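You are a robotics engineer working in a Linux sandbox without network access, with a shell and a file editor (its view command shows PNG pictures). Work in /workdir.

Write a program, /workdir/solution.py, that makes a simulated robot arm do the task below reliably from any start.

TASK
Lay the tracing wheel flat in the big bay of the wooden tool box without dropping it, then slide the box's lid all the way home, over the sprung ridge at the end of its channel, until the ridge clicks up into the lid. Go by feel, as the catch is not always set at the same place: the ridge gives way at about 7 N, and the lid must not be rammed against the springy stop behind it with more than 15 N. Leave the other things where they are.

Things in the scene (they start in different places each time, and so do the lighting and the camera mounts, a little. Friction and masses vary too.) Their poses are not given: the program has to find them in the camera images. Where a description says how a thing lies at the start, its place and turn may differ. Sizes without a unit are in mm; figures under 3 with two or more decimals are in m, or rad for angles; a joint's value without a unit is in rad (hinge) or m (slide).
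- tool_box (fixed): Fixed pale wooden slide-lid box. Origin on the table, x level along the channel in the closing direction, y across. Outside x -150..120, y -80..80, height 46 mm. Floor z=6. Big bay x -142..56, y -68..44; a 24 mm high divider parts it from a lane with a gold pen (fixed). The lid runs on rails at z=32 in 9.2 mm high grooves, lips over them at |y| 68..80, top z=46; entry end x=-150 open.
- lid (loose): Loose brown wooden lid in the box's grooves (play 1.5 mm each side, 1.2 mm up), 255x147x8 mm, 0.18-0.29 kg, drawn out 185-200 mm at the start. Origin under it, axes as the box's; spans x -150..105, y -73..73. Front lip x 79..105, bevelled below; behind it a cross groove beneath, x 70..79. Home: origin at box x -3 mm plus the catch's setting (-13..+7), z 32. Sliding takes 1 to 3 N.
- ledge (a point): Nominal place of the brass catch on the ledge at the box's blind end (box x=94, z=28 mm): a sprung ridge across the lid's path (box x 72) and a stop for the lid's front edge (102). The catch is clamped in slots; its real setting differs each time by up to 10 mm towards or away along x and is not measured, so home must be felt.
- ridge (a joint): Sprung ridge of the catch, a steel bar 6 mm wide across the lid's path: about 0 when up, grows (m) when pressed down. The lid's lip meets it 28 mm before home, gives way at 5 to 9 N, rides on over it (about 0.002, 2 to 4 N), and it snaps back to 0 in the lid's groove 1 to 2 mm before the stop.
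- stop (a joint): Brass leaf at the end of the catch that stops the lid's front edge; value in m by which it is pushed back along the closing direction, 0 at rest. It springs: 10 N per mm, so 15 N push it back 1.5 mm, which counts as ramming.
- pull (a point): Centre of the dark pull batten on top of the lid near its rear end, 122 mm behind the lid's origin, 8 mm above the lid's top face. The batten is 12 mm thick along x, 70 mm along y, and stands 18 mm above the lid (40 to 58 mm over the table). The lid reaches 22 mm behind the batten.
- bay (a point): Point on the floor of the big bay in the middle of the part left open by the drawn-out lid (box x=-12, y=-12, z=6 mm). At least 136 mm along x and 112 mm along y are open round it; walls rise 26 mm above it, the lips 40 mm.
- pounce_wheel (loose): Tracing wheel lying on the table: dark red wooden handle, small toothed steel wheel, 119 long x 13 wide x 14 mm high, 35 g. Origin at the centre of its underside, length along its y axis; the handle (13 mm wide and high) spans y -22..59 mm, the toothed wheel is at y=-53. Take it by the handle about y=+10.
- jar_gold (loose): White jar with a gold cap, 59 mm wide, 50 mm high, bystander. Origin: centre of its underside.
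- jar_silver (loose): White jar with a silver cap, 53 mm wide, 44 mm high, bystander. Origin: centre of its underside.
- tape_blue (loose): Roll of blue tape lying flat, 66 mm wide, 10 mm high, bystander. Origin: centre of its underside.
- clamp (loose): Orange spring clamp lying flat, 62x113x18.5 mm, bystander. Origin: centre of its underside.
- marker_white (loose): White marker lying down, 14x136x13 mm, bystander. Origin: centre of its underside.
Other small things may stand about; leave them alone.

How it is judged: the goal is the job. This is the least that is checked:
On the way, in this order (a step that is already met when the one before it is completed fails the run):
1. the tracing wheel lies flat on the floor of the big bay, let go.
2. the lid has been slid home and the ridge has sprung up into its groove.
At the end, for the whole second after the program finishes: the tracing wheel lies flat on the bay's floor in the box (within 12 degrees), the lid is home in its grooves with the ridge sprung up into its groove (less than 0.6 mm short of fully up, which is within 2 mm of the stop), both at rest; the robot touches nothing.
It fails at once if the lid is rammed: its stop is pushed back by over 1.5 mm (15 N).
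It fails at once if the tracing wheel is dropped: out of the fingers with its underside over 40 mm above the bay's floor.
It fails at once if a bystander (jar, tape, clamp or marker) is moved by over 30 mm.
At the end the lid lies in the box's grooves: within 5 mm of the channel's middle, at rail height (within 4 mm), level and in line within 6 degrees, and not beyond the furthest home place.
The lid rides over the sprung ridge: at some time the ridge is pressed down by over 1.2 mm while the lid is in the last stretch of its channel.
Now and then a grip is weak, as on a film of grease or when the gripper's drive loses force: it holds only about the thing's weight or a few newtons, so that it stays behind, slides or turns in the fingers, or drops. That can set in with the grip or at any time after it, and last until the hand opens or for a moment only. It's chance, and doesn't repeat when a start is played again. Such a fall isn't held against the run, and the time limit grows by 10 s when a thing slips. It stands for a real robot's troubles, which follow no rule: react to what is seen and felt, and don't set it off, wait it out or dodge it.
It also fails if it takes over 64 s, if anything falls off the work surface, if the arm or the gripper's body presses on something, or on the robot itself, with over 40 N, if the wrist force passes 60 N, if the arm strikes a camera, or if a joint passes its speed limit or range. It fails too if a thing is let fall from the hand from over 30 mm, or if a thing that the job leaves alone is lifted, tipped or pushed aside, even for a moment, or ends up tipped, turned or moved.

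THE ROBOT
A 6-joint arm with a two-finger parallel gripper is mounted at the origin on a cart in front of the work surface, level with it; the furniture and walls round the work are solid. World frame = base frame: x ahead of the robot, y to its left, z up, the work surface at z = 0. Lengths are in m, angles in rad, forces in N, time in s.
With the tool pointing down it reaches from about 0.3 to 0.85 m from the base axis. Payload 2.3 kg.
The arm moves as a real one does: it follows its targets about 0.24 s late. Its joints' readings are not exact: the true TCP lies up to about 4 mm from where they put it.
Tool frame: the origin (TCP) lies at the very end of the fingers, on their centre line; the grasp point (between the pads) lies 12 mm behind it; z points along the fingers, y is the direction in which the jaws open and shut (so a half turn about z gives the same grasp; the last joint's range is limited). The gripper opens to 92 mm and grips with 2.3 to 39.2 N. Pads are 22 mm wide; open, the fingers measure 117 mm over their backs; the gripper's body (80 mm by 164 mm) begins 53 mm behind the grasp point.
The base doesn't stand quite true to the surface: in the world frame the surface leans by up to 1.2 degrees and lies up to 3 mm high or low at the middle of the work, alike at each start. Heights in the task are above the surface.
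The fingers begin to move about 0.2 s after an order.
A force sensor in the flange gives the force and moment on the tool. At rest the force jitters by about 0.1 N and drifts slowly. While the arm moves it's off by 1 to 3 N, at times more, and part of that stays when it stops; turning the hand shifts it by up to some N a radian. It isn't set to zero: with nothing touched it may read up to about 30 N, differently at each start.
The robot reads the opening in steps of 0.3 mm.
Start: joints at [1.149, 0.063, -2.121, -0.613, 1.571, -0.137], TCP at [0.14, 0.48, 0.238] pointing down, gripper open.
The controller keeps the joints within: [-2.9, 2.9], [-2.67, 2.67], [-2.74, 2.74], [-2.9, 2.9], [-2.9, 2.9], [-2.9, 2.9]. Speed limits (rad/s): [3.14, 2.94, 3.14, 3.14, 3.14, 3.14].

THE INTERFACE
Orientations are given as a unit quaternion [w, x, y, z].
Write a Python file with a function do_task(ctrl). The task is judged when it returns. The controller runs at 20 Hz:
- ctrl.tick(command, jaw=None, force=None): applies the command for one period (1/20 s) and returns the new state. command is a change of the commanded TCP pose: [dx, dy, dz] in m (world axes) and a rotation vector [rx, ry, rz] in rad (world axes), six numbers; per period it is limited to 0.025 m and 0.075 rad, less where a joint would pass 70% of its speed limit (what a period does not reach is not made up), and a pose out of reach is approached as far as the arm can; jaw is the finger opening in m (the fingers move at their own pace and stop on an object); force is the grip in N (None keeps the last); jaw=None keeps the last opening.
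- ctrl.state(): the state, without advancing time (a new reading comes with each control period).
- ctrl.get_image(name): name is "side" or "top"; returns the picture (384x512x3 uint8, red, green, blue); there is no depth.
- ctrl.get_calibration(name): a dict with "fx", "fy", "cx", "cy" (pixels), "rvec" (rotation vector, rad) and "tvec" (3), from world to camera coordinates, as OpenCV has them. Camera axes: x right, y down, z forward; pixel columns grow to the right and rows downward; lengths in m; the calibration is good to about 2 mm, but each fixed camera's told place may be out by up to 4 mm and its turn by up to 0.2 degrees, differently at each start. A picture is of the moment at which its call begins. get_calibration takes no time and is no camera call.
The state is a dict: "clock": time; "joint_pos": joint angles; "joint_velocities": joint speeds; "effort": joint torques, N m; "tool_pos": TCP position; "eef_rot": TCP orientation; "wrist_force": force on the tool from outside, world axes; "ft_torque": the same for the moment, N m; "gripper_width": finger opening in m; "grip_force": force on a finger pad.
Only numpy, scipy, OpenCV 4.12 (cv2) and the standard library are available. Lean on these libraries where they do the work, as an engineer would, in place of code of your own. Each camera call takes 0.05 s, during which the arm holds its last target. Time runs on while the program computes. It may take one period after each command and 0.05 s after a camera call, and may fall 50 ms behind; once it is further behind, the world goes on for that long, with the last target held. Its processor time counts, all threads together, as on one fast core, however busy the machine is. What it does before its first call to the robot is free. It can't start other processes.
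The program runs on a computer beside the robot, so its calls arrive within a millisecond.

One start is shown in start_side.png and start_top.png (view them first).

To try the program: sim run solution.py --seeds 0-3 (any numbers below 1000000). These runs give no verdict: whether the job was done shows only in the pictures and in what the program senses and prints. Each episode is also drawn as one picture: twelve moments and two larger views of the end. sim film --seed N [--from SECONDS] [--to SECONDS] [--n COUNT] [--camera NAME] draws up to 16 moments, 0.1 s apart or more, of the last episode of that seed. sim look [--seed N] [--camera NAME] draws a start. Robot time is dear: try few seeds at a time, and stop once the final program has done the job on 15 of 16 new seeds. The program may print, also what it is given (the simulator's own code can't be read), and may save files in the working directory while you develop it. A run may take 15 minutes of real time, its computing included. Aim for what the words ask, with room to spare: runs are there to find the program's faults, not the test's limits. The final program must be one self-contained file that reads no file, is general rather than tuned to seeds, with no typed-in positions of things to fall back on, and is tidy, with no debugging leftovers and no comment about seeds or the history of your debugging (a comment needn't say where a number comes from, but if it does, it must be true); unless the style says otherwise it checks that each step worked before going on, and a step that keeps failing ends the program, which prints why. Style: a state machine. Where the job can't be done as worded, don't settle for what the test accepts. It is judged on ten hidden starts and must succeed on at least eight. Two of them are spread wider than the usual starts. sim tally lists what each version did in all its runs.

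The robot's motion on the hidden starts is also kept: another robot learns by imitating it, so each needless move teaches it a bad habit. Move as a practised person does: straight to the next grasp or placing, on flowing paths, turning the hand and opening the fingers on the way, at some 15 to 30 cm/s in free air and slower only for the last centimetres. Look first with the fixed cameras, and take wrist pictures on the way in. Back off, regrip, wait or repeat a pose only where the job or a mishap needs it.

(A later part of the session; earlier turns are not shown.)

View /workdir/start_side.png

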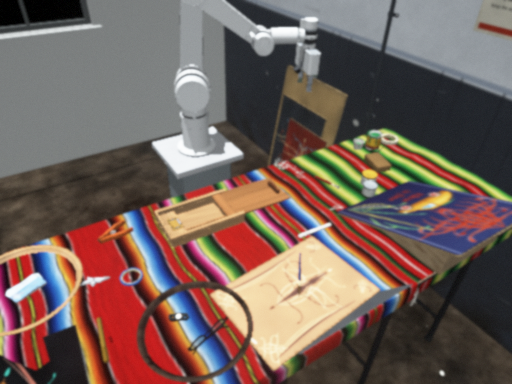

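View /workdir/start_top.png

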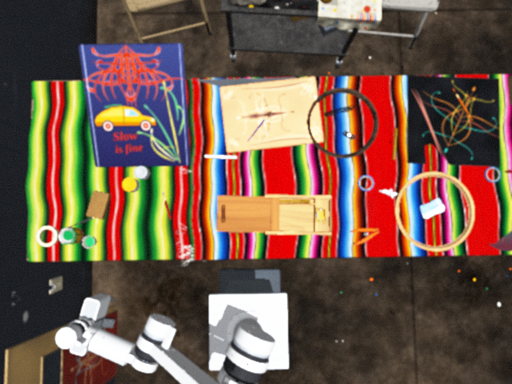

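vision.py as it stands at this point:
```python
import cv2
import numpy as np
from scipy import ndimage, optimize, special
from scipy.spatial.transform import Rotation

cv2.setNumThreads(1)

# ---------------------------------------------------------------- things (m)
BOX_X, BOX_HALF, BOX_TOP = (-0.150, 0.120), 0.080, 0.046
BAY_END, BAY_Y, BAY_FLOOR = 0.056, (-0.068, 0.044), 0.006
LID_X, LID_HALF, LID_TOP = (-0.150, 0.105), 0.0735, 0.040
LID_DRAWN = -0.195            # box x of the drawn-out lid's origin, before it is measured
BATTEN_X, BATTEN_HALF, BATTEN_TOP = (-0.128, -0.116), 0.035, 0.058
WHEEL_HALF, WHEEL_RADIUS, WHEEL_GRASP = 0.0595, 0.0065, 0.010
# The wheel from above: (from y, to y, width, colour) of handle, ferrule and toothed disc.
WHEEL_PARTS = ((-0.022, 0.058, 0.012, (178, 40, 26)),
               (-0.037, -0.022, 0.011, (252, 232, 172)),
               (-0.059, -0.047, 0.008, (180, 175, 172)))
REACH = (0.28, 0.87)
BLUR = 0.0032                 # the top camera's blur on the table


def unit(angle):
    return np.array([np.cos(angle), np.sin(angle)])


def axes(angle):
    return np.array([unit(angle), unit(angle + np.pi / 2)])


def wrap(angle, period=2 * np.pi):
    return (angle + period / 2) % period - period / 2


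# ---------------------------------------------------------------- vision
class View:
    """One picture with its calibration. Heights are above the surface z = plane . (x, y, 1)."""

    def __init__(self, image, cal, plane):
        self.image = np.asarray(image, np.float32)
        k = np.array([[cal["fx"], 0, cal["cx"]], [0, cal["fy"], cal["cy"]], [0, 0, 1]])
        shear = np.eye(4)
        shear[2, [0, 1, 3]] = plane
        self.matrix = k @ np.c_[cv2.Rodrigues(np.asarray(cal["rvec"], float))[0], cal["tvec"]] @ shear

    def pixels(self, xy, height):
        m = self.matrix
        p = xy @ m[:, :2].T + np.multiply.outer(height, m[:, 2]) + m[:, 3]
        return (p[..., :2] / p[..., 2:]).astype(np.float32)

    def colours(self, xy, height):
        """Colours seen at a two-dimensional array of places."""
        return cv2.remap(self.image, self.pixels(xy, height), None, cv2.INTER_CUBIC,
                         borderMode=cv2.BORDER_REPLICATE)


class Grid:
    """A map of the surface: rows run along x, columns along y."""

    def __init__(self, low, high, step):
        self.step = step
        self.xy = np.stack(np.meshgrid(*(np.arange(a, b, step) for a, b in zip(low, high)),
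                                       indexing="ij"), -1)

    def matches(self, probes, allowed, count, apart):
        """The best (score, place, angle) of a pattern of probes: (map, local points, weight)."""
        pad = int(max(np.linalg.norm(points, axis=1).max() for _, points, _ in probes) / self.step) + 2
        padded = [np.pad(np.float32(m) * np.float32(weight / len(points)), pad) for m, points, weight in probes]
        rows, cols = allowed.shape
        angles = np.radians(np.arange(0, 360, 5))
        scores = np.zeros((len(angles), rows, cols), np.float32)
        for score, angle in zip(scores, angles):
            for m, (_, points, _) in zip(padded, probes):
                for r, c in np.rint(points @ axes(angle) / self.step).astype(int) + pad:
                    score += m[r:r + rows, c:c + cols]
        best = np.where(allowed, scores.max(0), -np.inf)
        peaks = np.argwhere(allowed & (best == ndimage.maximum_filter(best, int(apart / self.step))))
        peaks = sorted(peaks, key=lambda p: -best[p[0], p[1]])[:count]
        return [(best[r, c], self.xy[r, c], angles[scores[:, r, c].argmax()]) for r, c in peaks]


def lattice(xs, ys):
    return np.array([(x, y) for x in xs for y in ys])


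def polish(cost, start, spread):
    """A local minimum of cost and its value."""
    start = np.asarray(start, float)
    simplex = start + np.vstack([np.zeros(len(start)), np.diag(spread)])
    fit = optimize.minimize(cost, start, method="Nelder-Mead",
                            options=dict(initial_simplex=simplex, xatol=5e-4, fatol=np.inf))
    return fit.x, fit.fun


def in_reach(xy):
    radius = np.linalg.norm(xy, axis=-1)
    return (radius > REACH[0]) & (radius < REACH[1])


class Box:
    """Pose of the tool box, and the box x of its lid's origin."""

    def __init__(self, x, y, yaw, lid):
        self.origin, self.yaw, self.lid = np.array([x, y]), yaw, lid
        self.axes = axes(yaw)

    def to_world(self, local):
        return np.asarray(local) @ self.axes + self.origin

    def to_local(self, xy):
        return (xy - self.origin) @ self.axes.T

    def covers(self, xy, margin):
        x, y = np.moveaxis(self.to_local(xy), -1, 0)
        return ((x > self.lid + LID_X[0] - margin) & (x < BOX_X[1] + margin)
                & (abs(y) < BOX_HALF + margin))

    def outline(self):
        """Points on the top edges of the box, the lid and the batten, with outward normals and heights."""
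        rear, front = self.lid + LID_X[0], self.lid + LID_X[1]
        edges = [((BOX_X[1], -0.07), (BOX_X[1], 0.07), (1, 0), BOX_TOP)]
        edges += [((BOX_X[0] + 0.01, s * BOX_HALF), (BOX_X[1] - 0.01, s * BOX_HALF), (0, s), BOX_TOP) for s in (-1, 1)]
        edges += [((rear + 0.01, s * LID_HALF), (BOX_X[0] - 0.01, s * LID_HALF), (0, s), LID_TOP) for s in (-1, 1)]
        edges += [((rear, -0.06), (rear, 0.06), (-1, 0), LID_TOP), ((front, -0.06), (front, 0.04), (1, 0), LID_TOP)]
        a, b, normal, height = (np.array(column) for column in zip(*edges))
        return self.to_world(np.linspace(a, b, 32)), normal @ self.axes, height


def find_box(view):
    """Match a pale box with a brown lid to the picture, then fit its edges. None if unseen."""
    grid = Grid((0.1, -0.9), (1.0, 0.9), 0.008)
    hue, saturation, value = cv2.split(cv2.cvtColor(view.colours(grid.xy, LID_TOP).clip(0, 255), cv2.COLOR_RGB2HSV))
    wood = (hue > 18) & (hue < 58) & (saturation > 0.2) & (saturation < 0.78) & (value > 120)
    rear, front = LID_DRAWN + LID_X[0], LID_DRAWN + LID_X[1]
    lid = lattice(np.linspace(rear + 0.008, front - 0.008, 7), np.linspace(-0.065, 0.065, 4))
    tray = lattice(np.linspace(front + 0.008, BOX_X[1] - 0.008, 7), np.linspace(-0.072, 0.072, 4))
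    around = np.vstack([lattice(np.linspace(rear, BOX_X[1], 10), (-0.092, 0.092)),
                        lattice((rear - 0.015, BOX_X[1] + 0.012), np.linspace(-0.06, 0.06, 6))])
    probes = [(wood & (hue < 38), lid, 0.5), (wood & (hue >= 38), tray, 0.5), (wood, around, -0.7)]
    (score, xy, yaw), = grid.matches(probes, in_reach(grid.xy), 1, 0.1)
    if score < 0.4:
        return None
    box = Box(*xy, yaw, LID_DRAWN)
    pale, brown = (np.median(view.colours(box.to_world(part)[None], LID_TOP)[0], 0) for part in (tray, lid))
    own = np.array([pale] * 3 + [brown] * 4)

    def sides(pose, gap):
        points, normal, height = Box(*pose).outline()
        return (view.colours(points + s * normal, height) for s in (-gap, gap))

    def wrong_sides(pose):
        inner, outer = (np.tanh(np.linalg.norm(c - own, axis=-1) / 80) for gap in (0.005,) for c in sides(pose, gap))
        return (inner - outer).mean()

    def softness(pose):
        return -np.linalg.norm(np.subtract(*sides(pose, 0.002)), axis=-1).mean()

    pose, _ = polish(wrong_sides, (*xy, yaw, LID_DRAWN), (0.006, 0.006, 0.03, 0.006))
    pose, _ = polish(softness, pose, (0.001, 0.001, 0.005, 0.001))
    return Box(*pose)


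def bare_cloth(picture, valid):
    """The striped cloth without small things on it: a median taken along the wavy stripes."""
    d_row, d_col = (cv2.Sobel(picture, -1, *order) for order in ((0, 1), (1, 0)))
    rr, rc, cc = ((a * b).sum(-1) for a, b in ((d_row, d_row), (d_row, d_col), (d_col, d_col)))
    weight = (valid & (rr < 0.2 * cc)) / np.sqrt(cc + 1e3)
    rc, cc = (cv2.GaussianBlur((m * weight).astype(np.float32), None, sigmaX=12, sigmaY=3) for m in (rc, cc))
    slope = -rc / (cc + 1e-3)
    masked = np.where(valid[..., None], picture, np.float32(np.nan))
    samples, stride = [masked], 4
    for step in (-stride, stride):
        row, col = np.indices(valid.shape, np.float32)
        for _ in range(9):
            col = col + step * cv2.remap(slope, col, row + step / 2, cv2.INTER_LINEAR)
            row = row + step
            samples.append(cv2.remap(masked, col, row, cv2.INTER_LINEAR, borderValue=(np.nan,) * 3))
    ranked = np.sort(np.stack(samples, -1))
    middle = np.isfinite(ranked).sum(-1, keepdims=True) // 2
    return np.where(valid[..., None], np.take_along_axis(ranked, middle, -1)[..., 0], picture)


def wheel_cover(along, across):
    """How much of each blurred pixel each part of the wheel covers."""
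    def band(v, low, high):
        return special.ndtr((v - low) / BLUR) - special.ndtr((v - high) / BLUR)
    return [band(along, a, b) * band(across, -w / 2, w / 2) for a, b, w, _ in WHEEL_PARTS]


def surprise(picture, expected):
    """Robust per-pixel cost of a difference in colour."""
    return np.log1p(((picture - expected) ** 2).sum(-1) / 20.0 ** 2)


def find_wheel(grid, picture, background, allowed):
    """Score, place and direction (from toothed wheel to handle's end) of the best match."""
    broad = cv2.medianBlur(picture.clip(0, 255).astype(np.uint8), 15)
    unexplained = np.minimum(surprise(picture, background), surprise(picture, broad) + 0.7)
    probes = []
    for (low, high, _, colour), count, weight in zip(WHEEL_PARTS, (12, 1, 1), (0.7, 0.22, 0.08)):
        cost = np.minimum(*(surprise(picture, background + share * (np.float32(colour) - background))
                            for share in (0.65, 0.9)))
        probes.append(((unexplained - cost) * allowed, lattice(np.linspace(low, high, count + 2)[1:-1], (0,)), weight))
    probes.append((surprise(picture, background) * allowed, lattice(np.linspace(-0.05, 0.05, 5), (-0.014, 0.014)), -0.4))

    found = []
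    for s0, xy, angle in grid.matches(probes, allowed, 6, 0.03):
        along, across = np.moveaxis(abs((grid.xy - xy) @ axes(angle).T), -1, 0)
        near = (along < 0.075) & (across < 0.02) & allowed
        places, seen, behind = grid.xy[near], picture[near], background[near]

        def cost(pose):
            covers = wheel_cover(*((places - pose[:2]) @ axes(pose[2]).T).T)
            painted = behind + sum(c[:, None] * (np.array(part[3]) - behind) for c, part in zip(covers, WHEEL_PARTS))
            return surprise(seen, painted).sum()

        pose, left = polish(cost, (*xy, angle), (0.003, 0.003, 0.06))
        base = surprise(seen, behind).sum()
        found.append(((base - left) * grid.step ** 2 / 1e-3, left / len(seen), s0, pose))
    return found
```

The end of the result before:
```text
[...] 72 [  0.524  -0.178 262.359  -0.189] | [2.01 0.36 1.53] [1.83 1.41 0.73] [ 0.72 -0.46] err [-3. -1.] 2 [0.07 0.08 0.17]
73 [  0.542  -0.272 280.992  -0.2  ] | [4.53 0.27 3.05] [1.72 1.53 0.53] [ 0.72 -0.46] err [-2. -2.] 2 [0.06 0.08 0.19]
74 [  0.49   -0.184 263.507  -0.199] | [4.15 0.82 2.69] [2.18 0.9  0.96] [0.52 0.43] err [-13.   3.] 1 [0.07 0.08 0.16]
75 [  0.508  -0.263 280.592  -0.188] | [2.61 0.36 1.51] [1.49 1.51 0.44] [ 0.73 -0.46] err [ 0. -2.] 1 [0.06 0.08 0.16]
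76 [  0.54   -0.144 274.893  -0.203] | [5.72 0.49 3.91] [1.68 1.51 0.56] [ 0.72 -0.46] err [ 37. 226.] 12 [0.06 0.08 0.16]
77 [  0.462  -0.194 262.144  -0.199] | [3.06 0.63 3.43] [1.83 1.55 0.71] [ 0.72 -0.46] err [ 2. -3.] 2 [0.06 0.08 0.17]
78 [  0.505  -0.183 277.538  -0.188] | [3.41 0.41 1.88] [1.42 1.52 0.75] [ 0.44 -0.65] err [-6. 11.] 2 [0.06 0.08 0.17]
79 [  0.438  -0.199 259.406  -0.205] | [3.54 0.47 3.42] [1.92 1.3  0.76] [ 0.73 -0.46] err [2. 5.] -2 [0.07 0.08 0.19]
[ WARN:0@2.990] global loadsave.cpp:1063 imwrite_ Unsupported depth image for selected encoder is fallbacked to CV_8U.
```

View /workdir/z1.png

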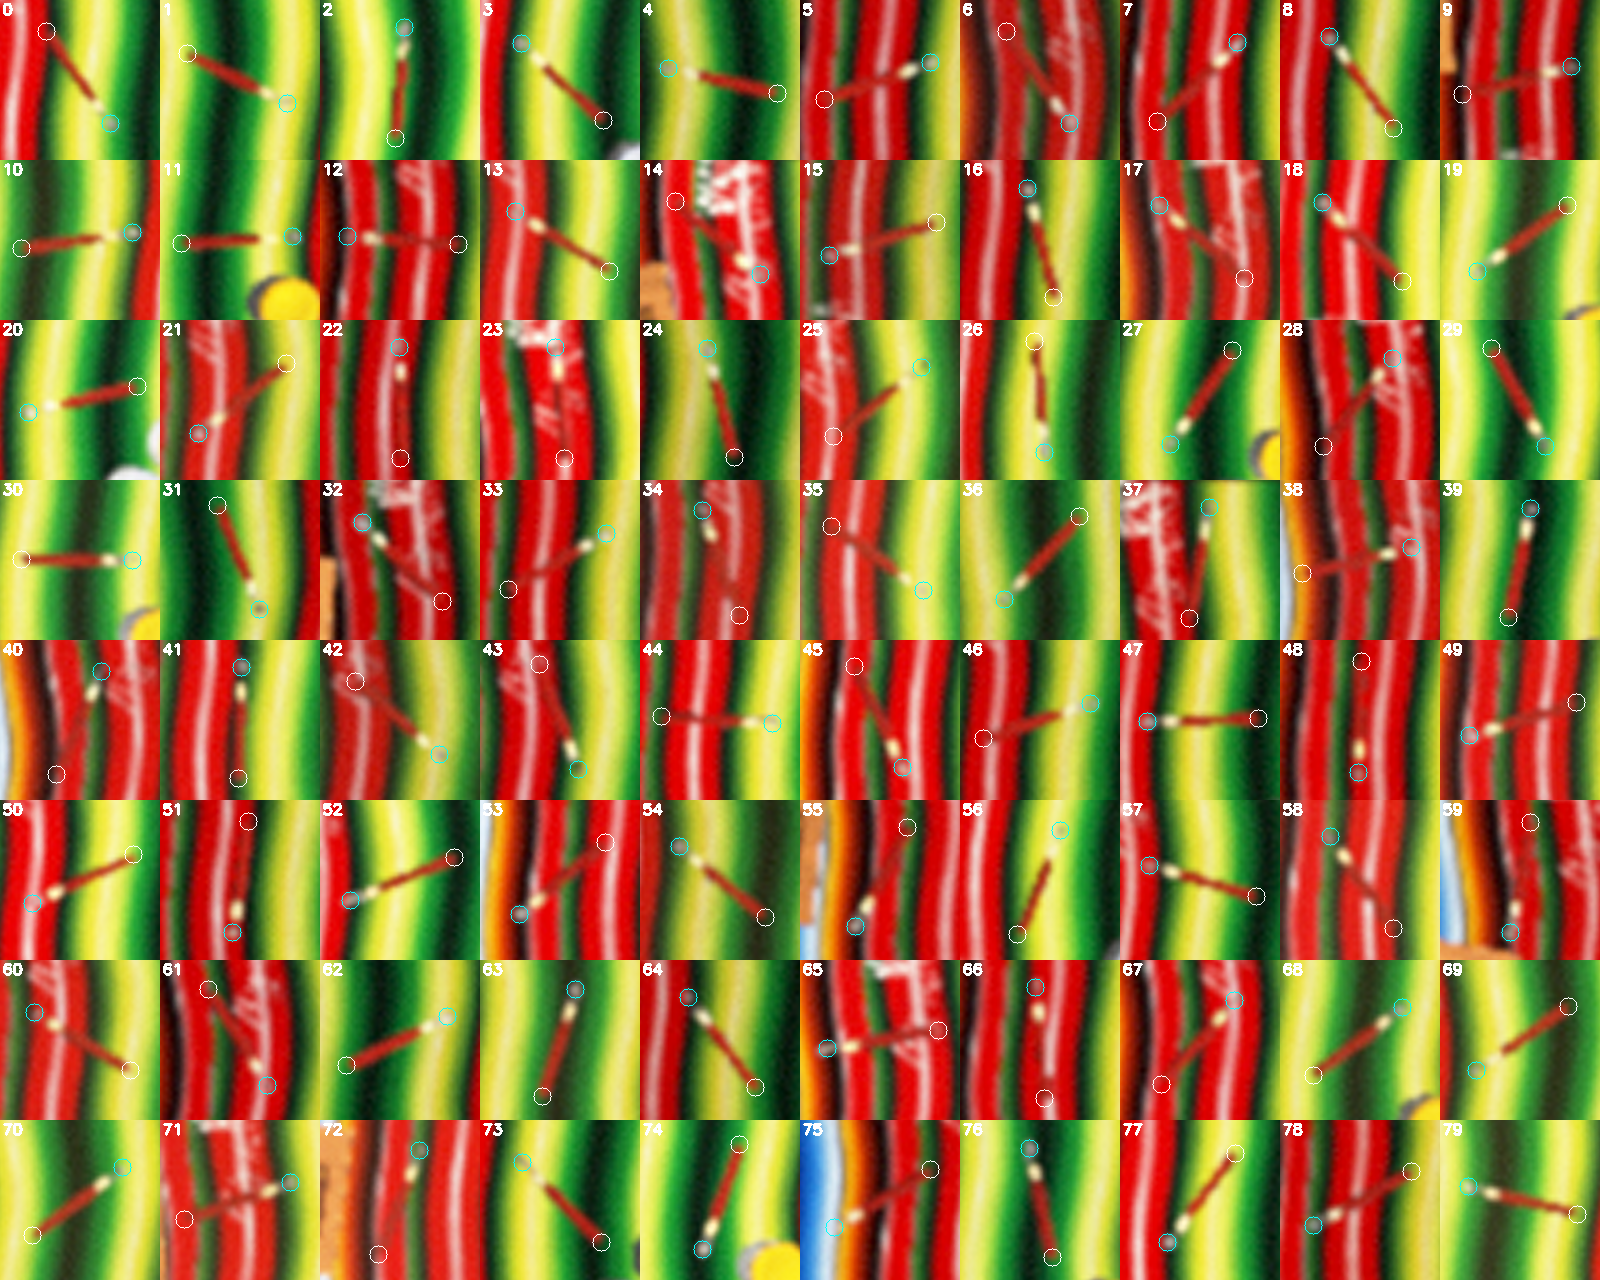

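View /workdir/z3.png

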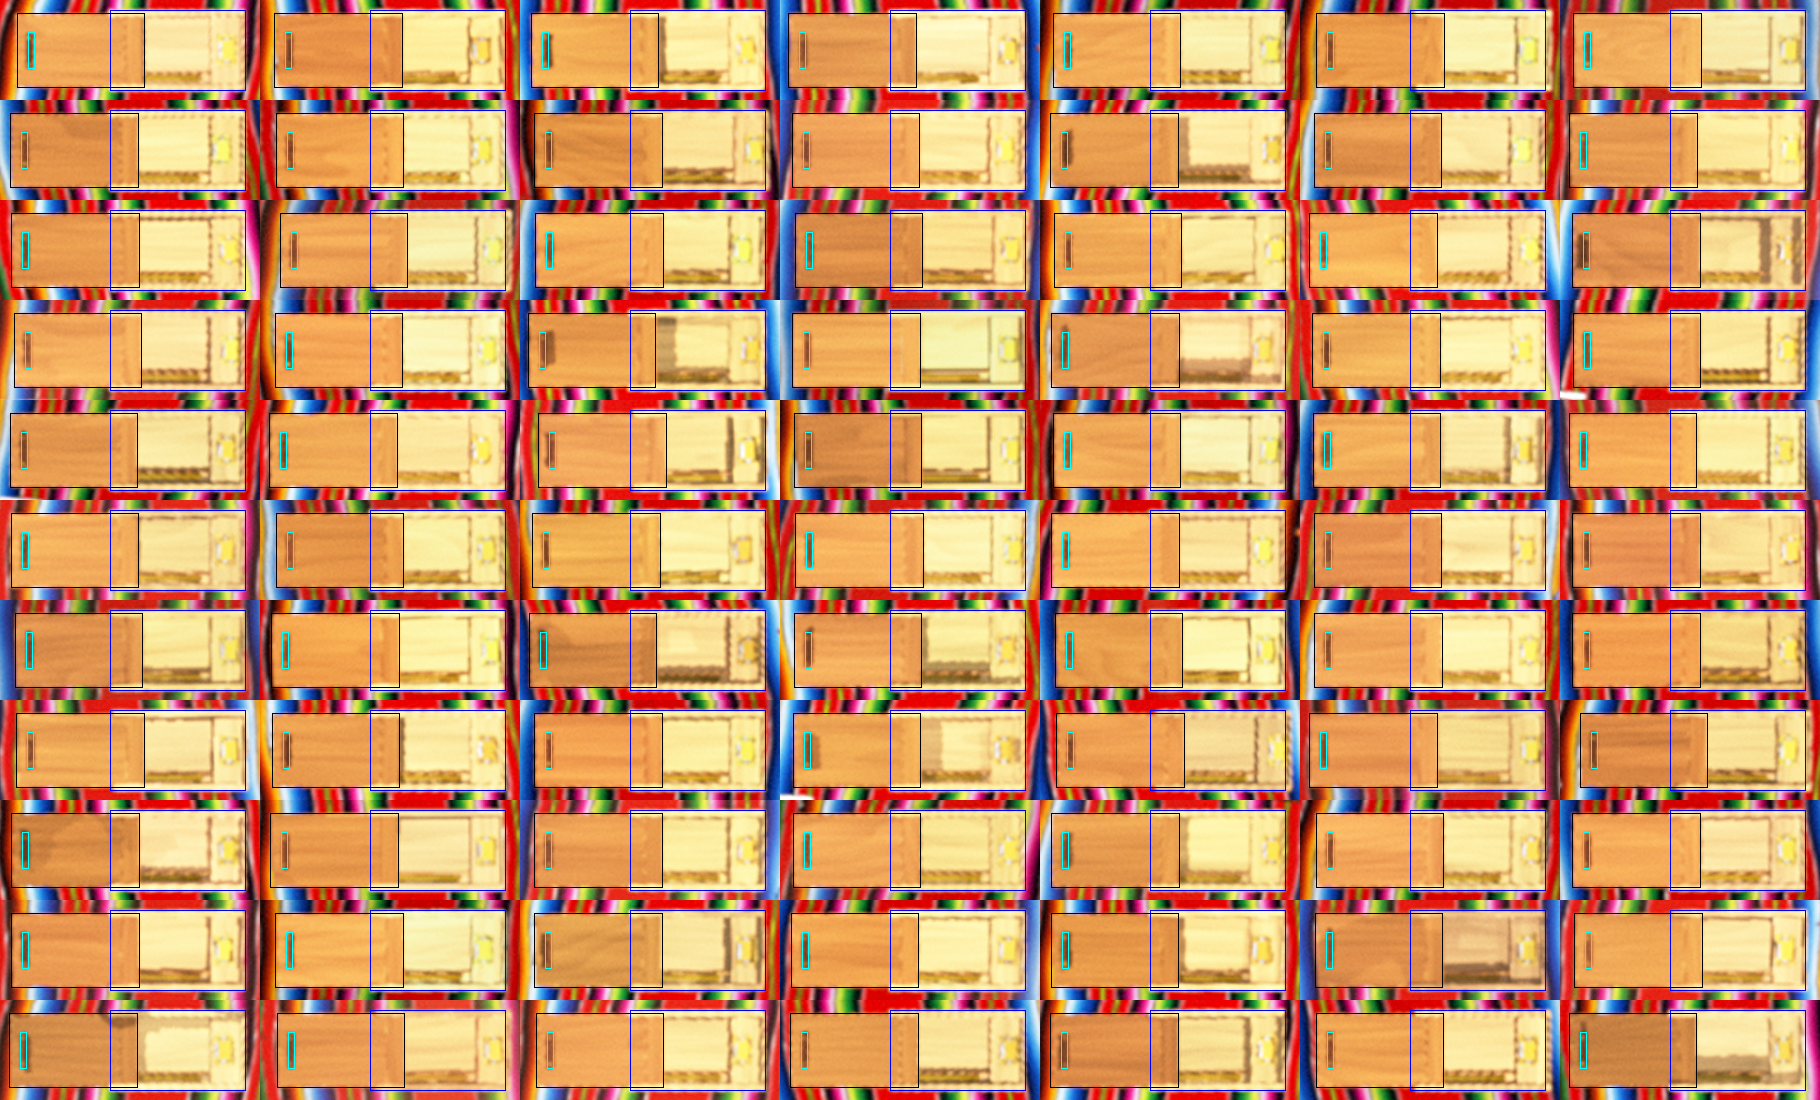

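```bash
cd /workdir; python3 - <<'E'
s=open('vision.py').read()
s=s.replace("""        inner, outer = (np.tanh(np.linalg.norm(c - own, axis=-1) / 80) for gap in (0.005,) for c in sides(pose, gap))
        return (inner - outer).mean()
""","""        inner, outer = (np.tanh(np.linalg.norm(c - own, axis=-1) / 80) for c in sides(pose, 0.005))
        return (inner - outer).mean()
""")
s=s.replace("""    pose, _ = polish(wrong_sides, (*xy, yaw, LID_DRAWN), (0.006, 0.006, 0.03, 0.006))
""","""    spread = (0.006, 0.006, 0.03, 0.006)
    pose, _ = polish(wrong_sides, (*xy, yaw, LID_DRAWN), spread)
    shifts = lattice(*[np.arange(-0.018, 0.019, 0.003)] * 2)
    pose = min((pose + (*(shift * unit(pose[2])), 0, lid_shift - shift) for shift, lid_shift in shifts), key=wrong_sides)
""")
open('vision.py','w').write(s)
E
python3 tv.py | cut -c1-40 | paste - - - - 
cat > exp_tail.py <<'E'

import pickle,time
def do_task(ctrl):
    log=[];S={'p':ctrl.state()['tool_pos'].copy(),'R':Rotation.from_quat(ctrl.state()['eef_rot'],scalar_first=True),'tag':''}
    m=S['R'].as_matrix();S['yaw']=np.arctan2(m[1,0],m[0,0])
    def tick(p,yaw,jaw=None,force=None):
        R=Rotation.from_euler('xz',[np.pi,yaw])
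        st=ctrl.tick(np.r_[p-S['p'],(R*S['R'].inv()).as_rotvec()],jaw,force);S.update(p=np.array(p),R=R,yaw=yaw)
        log.append((S['tag'],np.array(p),yaw,st));return st
    def go(p,yaw,T,jaw=None,force=None):
        p0,y0=S['p'],S['yaw'];n=int(T*20)
        for i in range(1,n+1):
            u=i/n;u=u*u*(3-2*u);st=tick(p0+(np.array(p)-p0)*u,y0+(yaw-y0)*u,jaw,force)
        return st
    def hold(T,**k):return go(S['p'],S['yaw'],T,**k)
    def touch(v,thr,n=200):
        f0=hold(.4)['wrist_force'];d=np.array(v)/np.linalg.norm(v)
        for i in range(n):
            st=tick(S['p']+np.array(v)/20,S['yaw'])
            if -(st['wrist_force']-f0)@d>thr:break
        print(S['tag'],st['tool_pos'],S['p']);return st
    ims={}
    v=View(ctrl.get_image('top'),ctrl.get_calibration('top'),(0,0,0));b=find_box(v)
    g=Grid((.25,-.75),(.85,.75),.003);pic=v.colours(g.xy,.007);valid=~b.covers(g.xy,.008)
    F=find_wheel(g,pic,bare_cloth(pic,valid),valid&in_reach(g.xy));w=max(F,key=lambda f:f[0]-1.5*f[1])[3]
    print(ctrl.state()['clock'],w,b.origin,b.yaw,b.lid)
    def snap(n):ims[n]={c:ctrl.get_image(c) for c in('top','side')}
    try:
        gp=w[:2]+.01*unit(w[2]);yaw=S['yaw']+wrap(w[2]-S['yaw'],np.pi);sg=np.sign(np.cos(yaw-w[2]))
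        S['tag']='app';go([*gp,.08],yaw,2,jaw=.046);go([*gp,.022],yaw,.6)
        S['tag']='touch';st=touch([0,0,-.012],4);z=st['tool_pos'][2];hold(.4)
        S['tag']='grip';go([*gp,z+.002],yaw,.2);hold(.4);hold(1.2,jaw=0,force=25)
        S['tag']='carry';go([*gp,.09],yaw,.7);snap('lift');y2=b.yaw+np.pi-np.radians(30);y2=wrap(y2)
        c=b.to_world([(b.lid+.105+.056)/2,-.012])+.01*sg*unit(y2)
        go([*c,.09],y2,2.6);snap('over');go([*c,.028],y2,.6)
        S['tag']='place';st=touch([0,0,-.012],3);z2=st['tool_pos'][2];go([*c,z2+.0005],y2,.1);hold(.8,jaw=.034)
        S['tag']='tolid';go([*c,.09],y2,.6);y3=wrap(b.yaw+np.pi);q=b.to_world([b.lid-.128-.011-.012,0])
        go([*q,.09],y3,1.5,jaw=0);snap('placed');go([*q,.06],y3,.5)
        S['tag']='lidtop';st=touch([0,0,-.012],2,60);z3=st['tool_pos'][2];go([*q,z3+.009],y3,.3);hold(.4)
        f0=hold(.1)['wrist_force']
        S['tag']='push';q2=b.to_world([-.055-.139,0]);go([*q2,z2+.04],y3,2.5)
        S['tag']='feel';d=np.r_[unit(b.yaw),0]
        for i in range(260):
            x=b.to_local(S['p'][:2])[0]+.139
            st=tick(S['p']+d*(.0005 if x<-.018 else .00025),y3)
            if -(st['wrist_force']-f0)@d>10.5:break
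        S['tag']='end';hold(.4);go(S['p']-d*.008,y3,.4);go(S['p']+[0,0,.06],y3,.6);hold(.4);snap('end')
    finally:
        pickle.dump((log,ims,(b.origin,b.yaw,b.lid),w,{c:ctrl.get_calibration(c) for c in('top','side')}),open('/workdir/data/exp.pkl','wb'))
E
cat vision.py exp_tail.py > exp.py; sim run exp.py --seeds 0
```

View /workdir/z3.png

```text
0 [  0.437  -0.174 258.991  -0.187] | [2	1 [  0.434  -0.185 272.49   -0.178] | [4	2 [  0.523  -0.248 273.307  -0.199] | [3	3 [  0.462  -0.253 271.754  -0.204] | [3
4 [  0.548  -0.192 260.369  -0.194] | [4	5 [  0.477  -0.191 265.026  -0.188] | [3	6 [  0.495  -0.283 268.429  -0.194] | [2	7 [  0.536  -0.212 281.171  -0.186] | [3
8 [  0.507  -0.143 276.654  -0.189] | [2	9 [  0.534  -0.165 275.467  -0.186] | [2	10 [  0.554  -0.264 261.965  -0.196] | [	11 [  0.504  -0.195 259.166  -0.2  ] | [
12 [  0.465  -0.202 262.745  -0.179] | [	13 [  0.558  -0.171 264.527  -0.201] | [	14 [  0.536  -0.144 279.571  -0.198] | [	15 [  0.472  -0.181 259.468  -0.181] | [
16 [  0.491  -0.216 264.872  -0.177] | [	17 [  0.487  -0.251 264.624  -0.198] | [	18 [  0.461  -0.2   273.171  -0.202] | [	19 [  0.497  -0.286 279.594  -0.201] | [
20 [  0.479  -0.232 260.485  -0.196] | [	21 [  0.566  -0.183 260.523  -0.177] | [	22 [  0.535  -0.192 278.233  -0.19 ] | [	23 [  0.493  -0.267 275.428  -0.204] | [
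24 [  0.559  -0.216 270.171  -0.179] | [	25 [  0.496  -0.21  266.998  -0.198] | [	26 [  0.497  -0.133 278.23   -0.185] | [	27 [  0.566  -0.267 259.784  -0.194] | [
28 [  0.559  -0.215 259.276  -0.189] | [	29 [  0.512  -0.165 264.56   -0.201] | [	30 [  0.522  -0.277 272.139  -0.171] | [	31 [  0.431  -0.197 270.39   -0.193] | [
32 [  0.462  -0.163 265.965  -0.194] | [	33 [  0.456  -0.228 264.363  -0.177] | [	34 [  0.52   -0.257 279.564  -0.188] | [	35 [  0.468  -0.16  266.562  -0.198] | [
36 [  0.453  -0.205 275.958  -0.175] | [	37 [  0.564  -0.2   274.673  -0.195] | [	38 [  0.428  -0.285 260.845  -0.181] | [	39 [  0.44   -0.324 259.12   -0.184] | [
40 [  0.493  -0.285 264.109  -0.184] | [	41 [  0.471  -0.164 272.636  -0.196] | [	42 [  0.562  -0.237 272.9    -0.179] | [	43 [  0.485  -0.168 270.791  -0.198] | [
44 [  0.481  -0.267 280.684  -0.202] | [	45 [  0.571  -0.208 277.043  -0.193] | [	46 [  0.557  -0.246 272.757  -0.19 ] | [	47 [  0.454  -0.204 262.857  -0.192] | [
48 [  0.535  -0.258 274.425  -0.195] | [	49 [  0.483  -0.281 272.894  -0.18 ] | [	50 [  0.554  -0.199 279.343  -0.197] | [	51 [  0.453  -0.232 263.537  -0.18 ] | [
52 [  0.551  -0.236 258.806  -0.194] | [	53 [  0.507  -0.271 279.866  -0.188] | [	54 [  0.449  -0.161 271.679  -0.201] | [	55 [  0.464  -0.187 263.743  -0.181] | [
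56 [  0.497  -0.18  274.753  -0.197] | [	57 [  0.43   -0.193 270.008  -0.2  ] | [	58 [  0.497  -0.25  263.307  -0.177] | [	59 [  0.518  -0.148 258.697  -0.194] | [
60 [  0.418  -0.221 260.944  -0.198] | [	61 [  0.432  -0.186 260.94   -0.188] | [	62 [  0.559  -0.232 276.198  -0.188] | [	63 [  0.561  -0.152 267.269  -0.182] | [
64 [  0.564  -0.178 265.732  -0.181] | [	65 [  0.533  -0.206 266.812  -0.191] | [	66 [  0.484  -0.273 264.498  -0.199] | [	67 [  0.436  -0.19  267.779  -0.199] | [
68 [  0.526  -0.257 272.674  -0.19 ] | [	69 [  0.497  -0.277 266.213  -0.184] | [	70 [  0.445  -0.177 260.502  -0.202] | [	71 [  0.488  -0.158 273.061  -0.199] | [
72 [  0.526  -0.164 262.302  -0.175] | [	73 [  0.542  -0.272 280.992  -0.2  ] | [	74 [  0.492  -0.165 263.215  -0.18 ] | [	75 [  0.508  -0.263 280.592  -0.188] | [
76 [  0.538  -0.129 274.91   -0.188] | [	77 [  0.464  -0.176 262.171  -0.181] | [	78 [  0.505  -0.183 277.538  -0.188] | [	79 [  0.438  -0.199 259.406  -0.205] | [
seed 0: ran (35.27 s, 0.37 s of it while the program computed)
  peaks (forces smoothed over 0.04 s; joint_speed as a share of its limit): {'wrist_N': 57.77, 'joint_speed': 0.26}
  printed:
    0.4167 [0.51860494 0.34042662 3.75335766] [ 0.43741955 -0.17388328] 4.521448484051891 -0.18663125628425312
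    touch [ 0.51071249  0.33518232 -0.00334596] [ 0.51041858  0.33468349 -0.0068    ]
    place [ 0.42216223 -0.1663906   0.00957679] [ 0.42151712 -0.16657712  0.0058    ]
    lidtop [0.5017291  0.15805681 0.0339373 ] [0.50149601 0.15761193 0.0306    ]
seed 0 drawn, picture: /workdir/pics/film_5_0.png
1 run
[ WARN:0@4.045] global loadsave.cpp:1063 imwrite_ Unsupported depth image for selected encoder is fallbacked to CV_8U.
```

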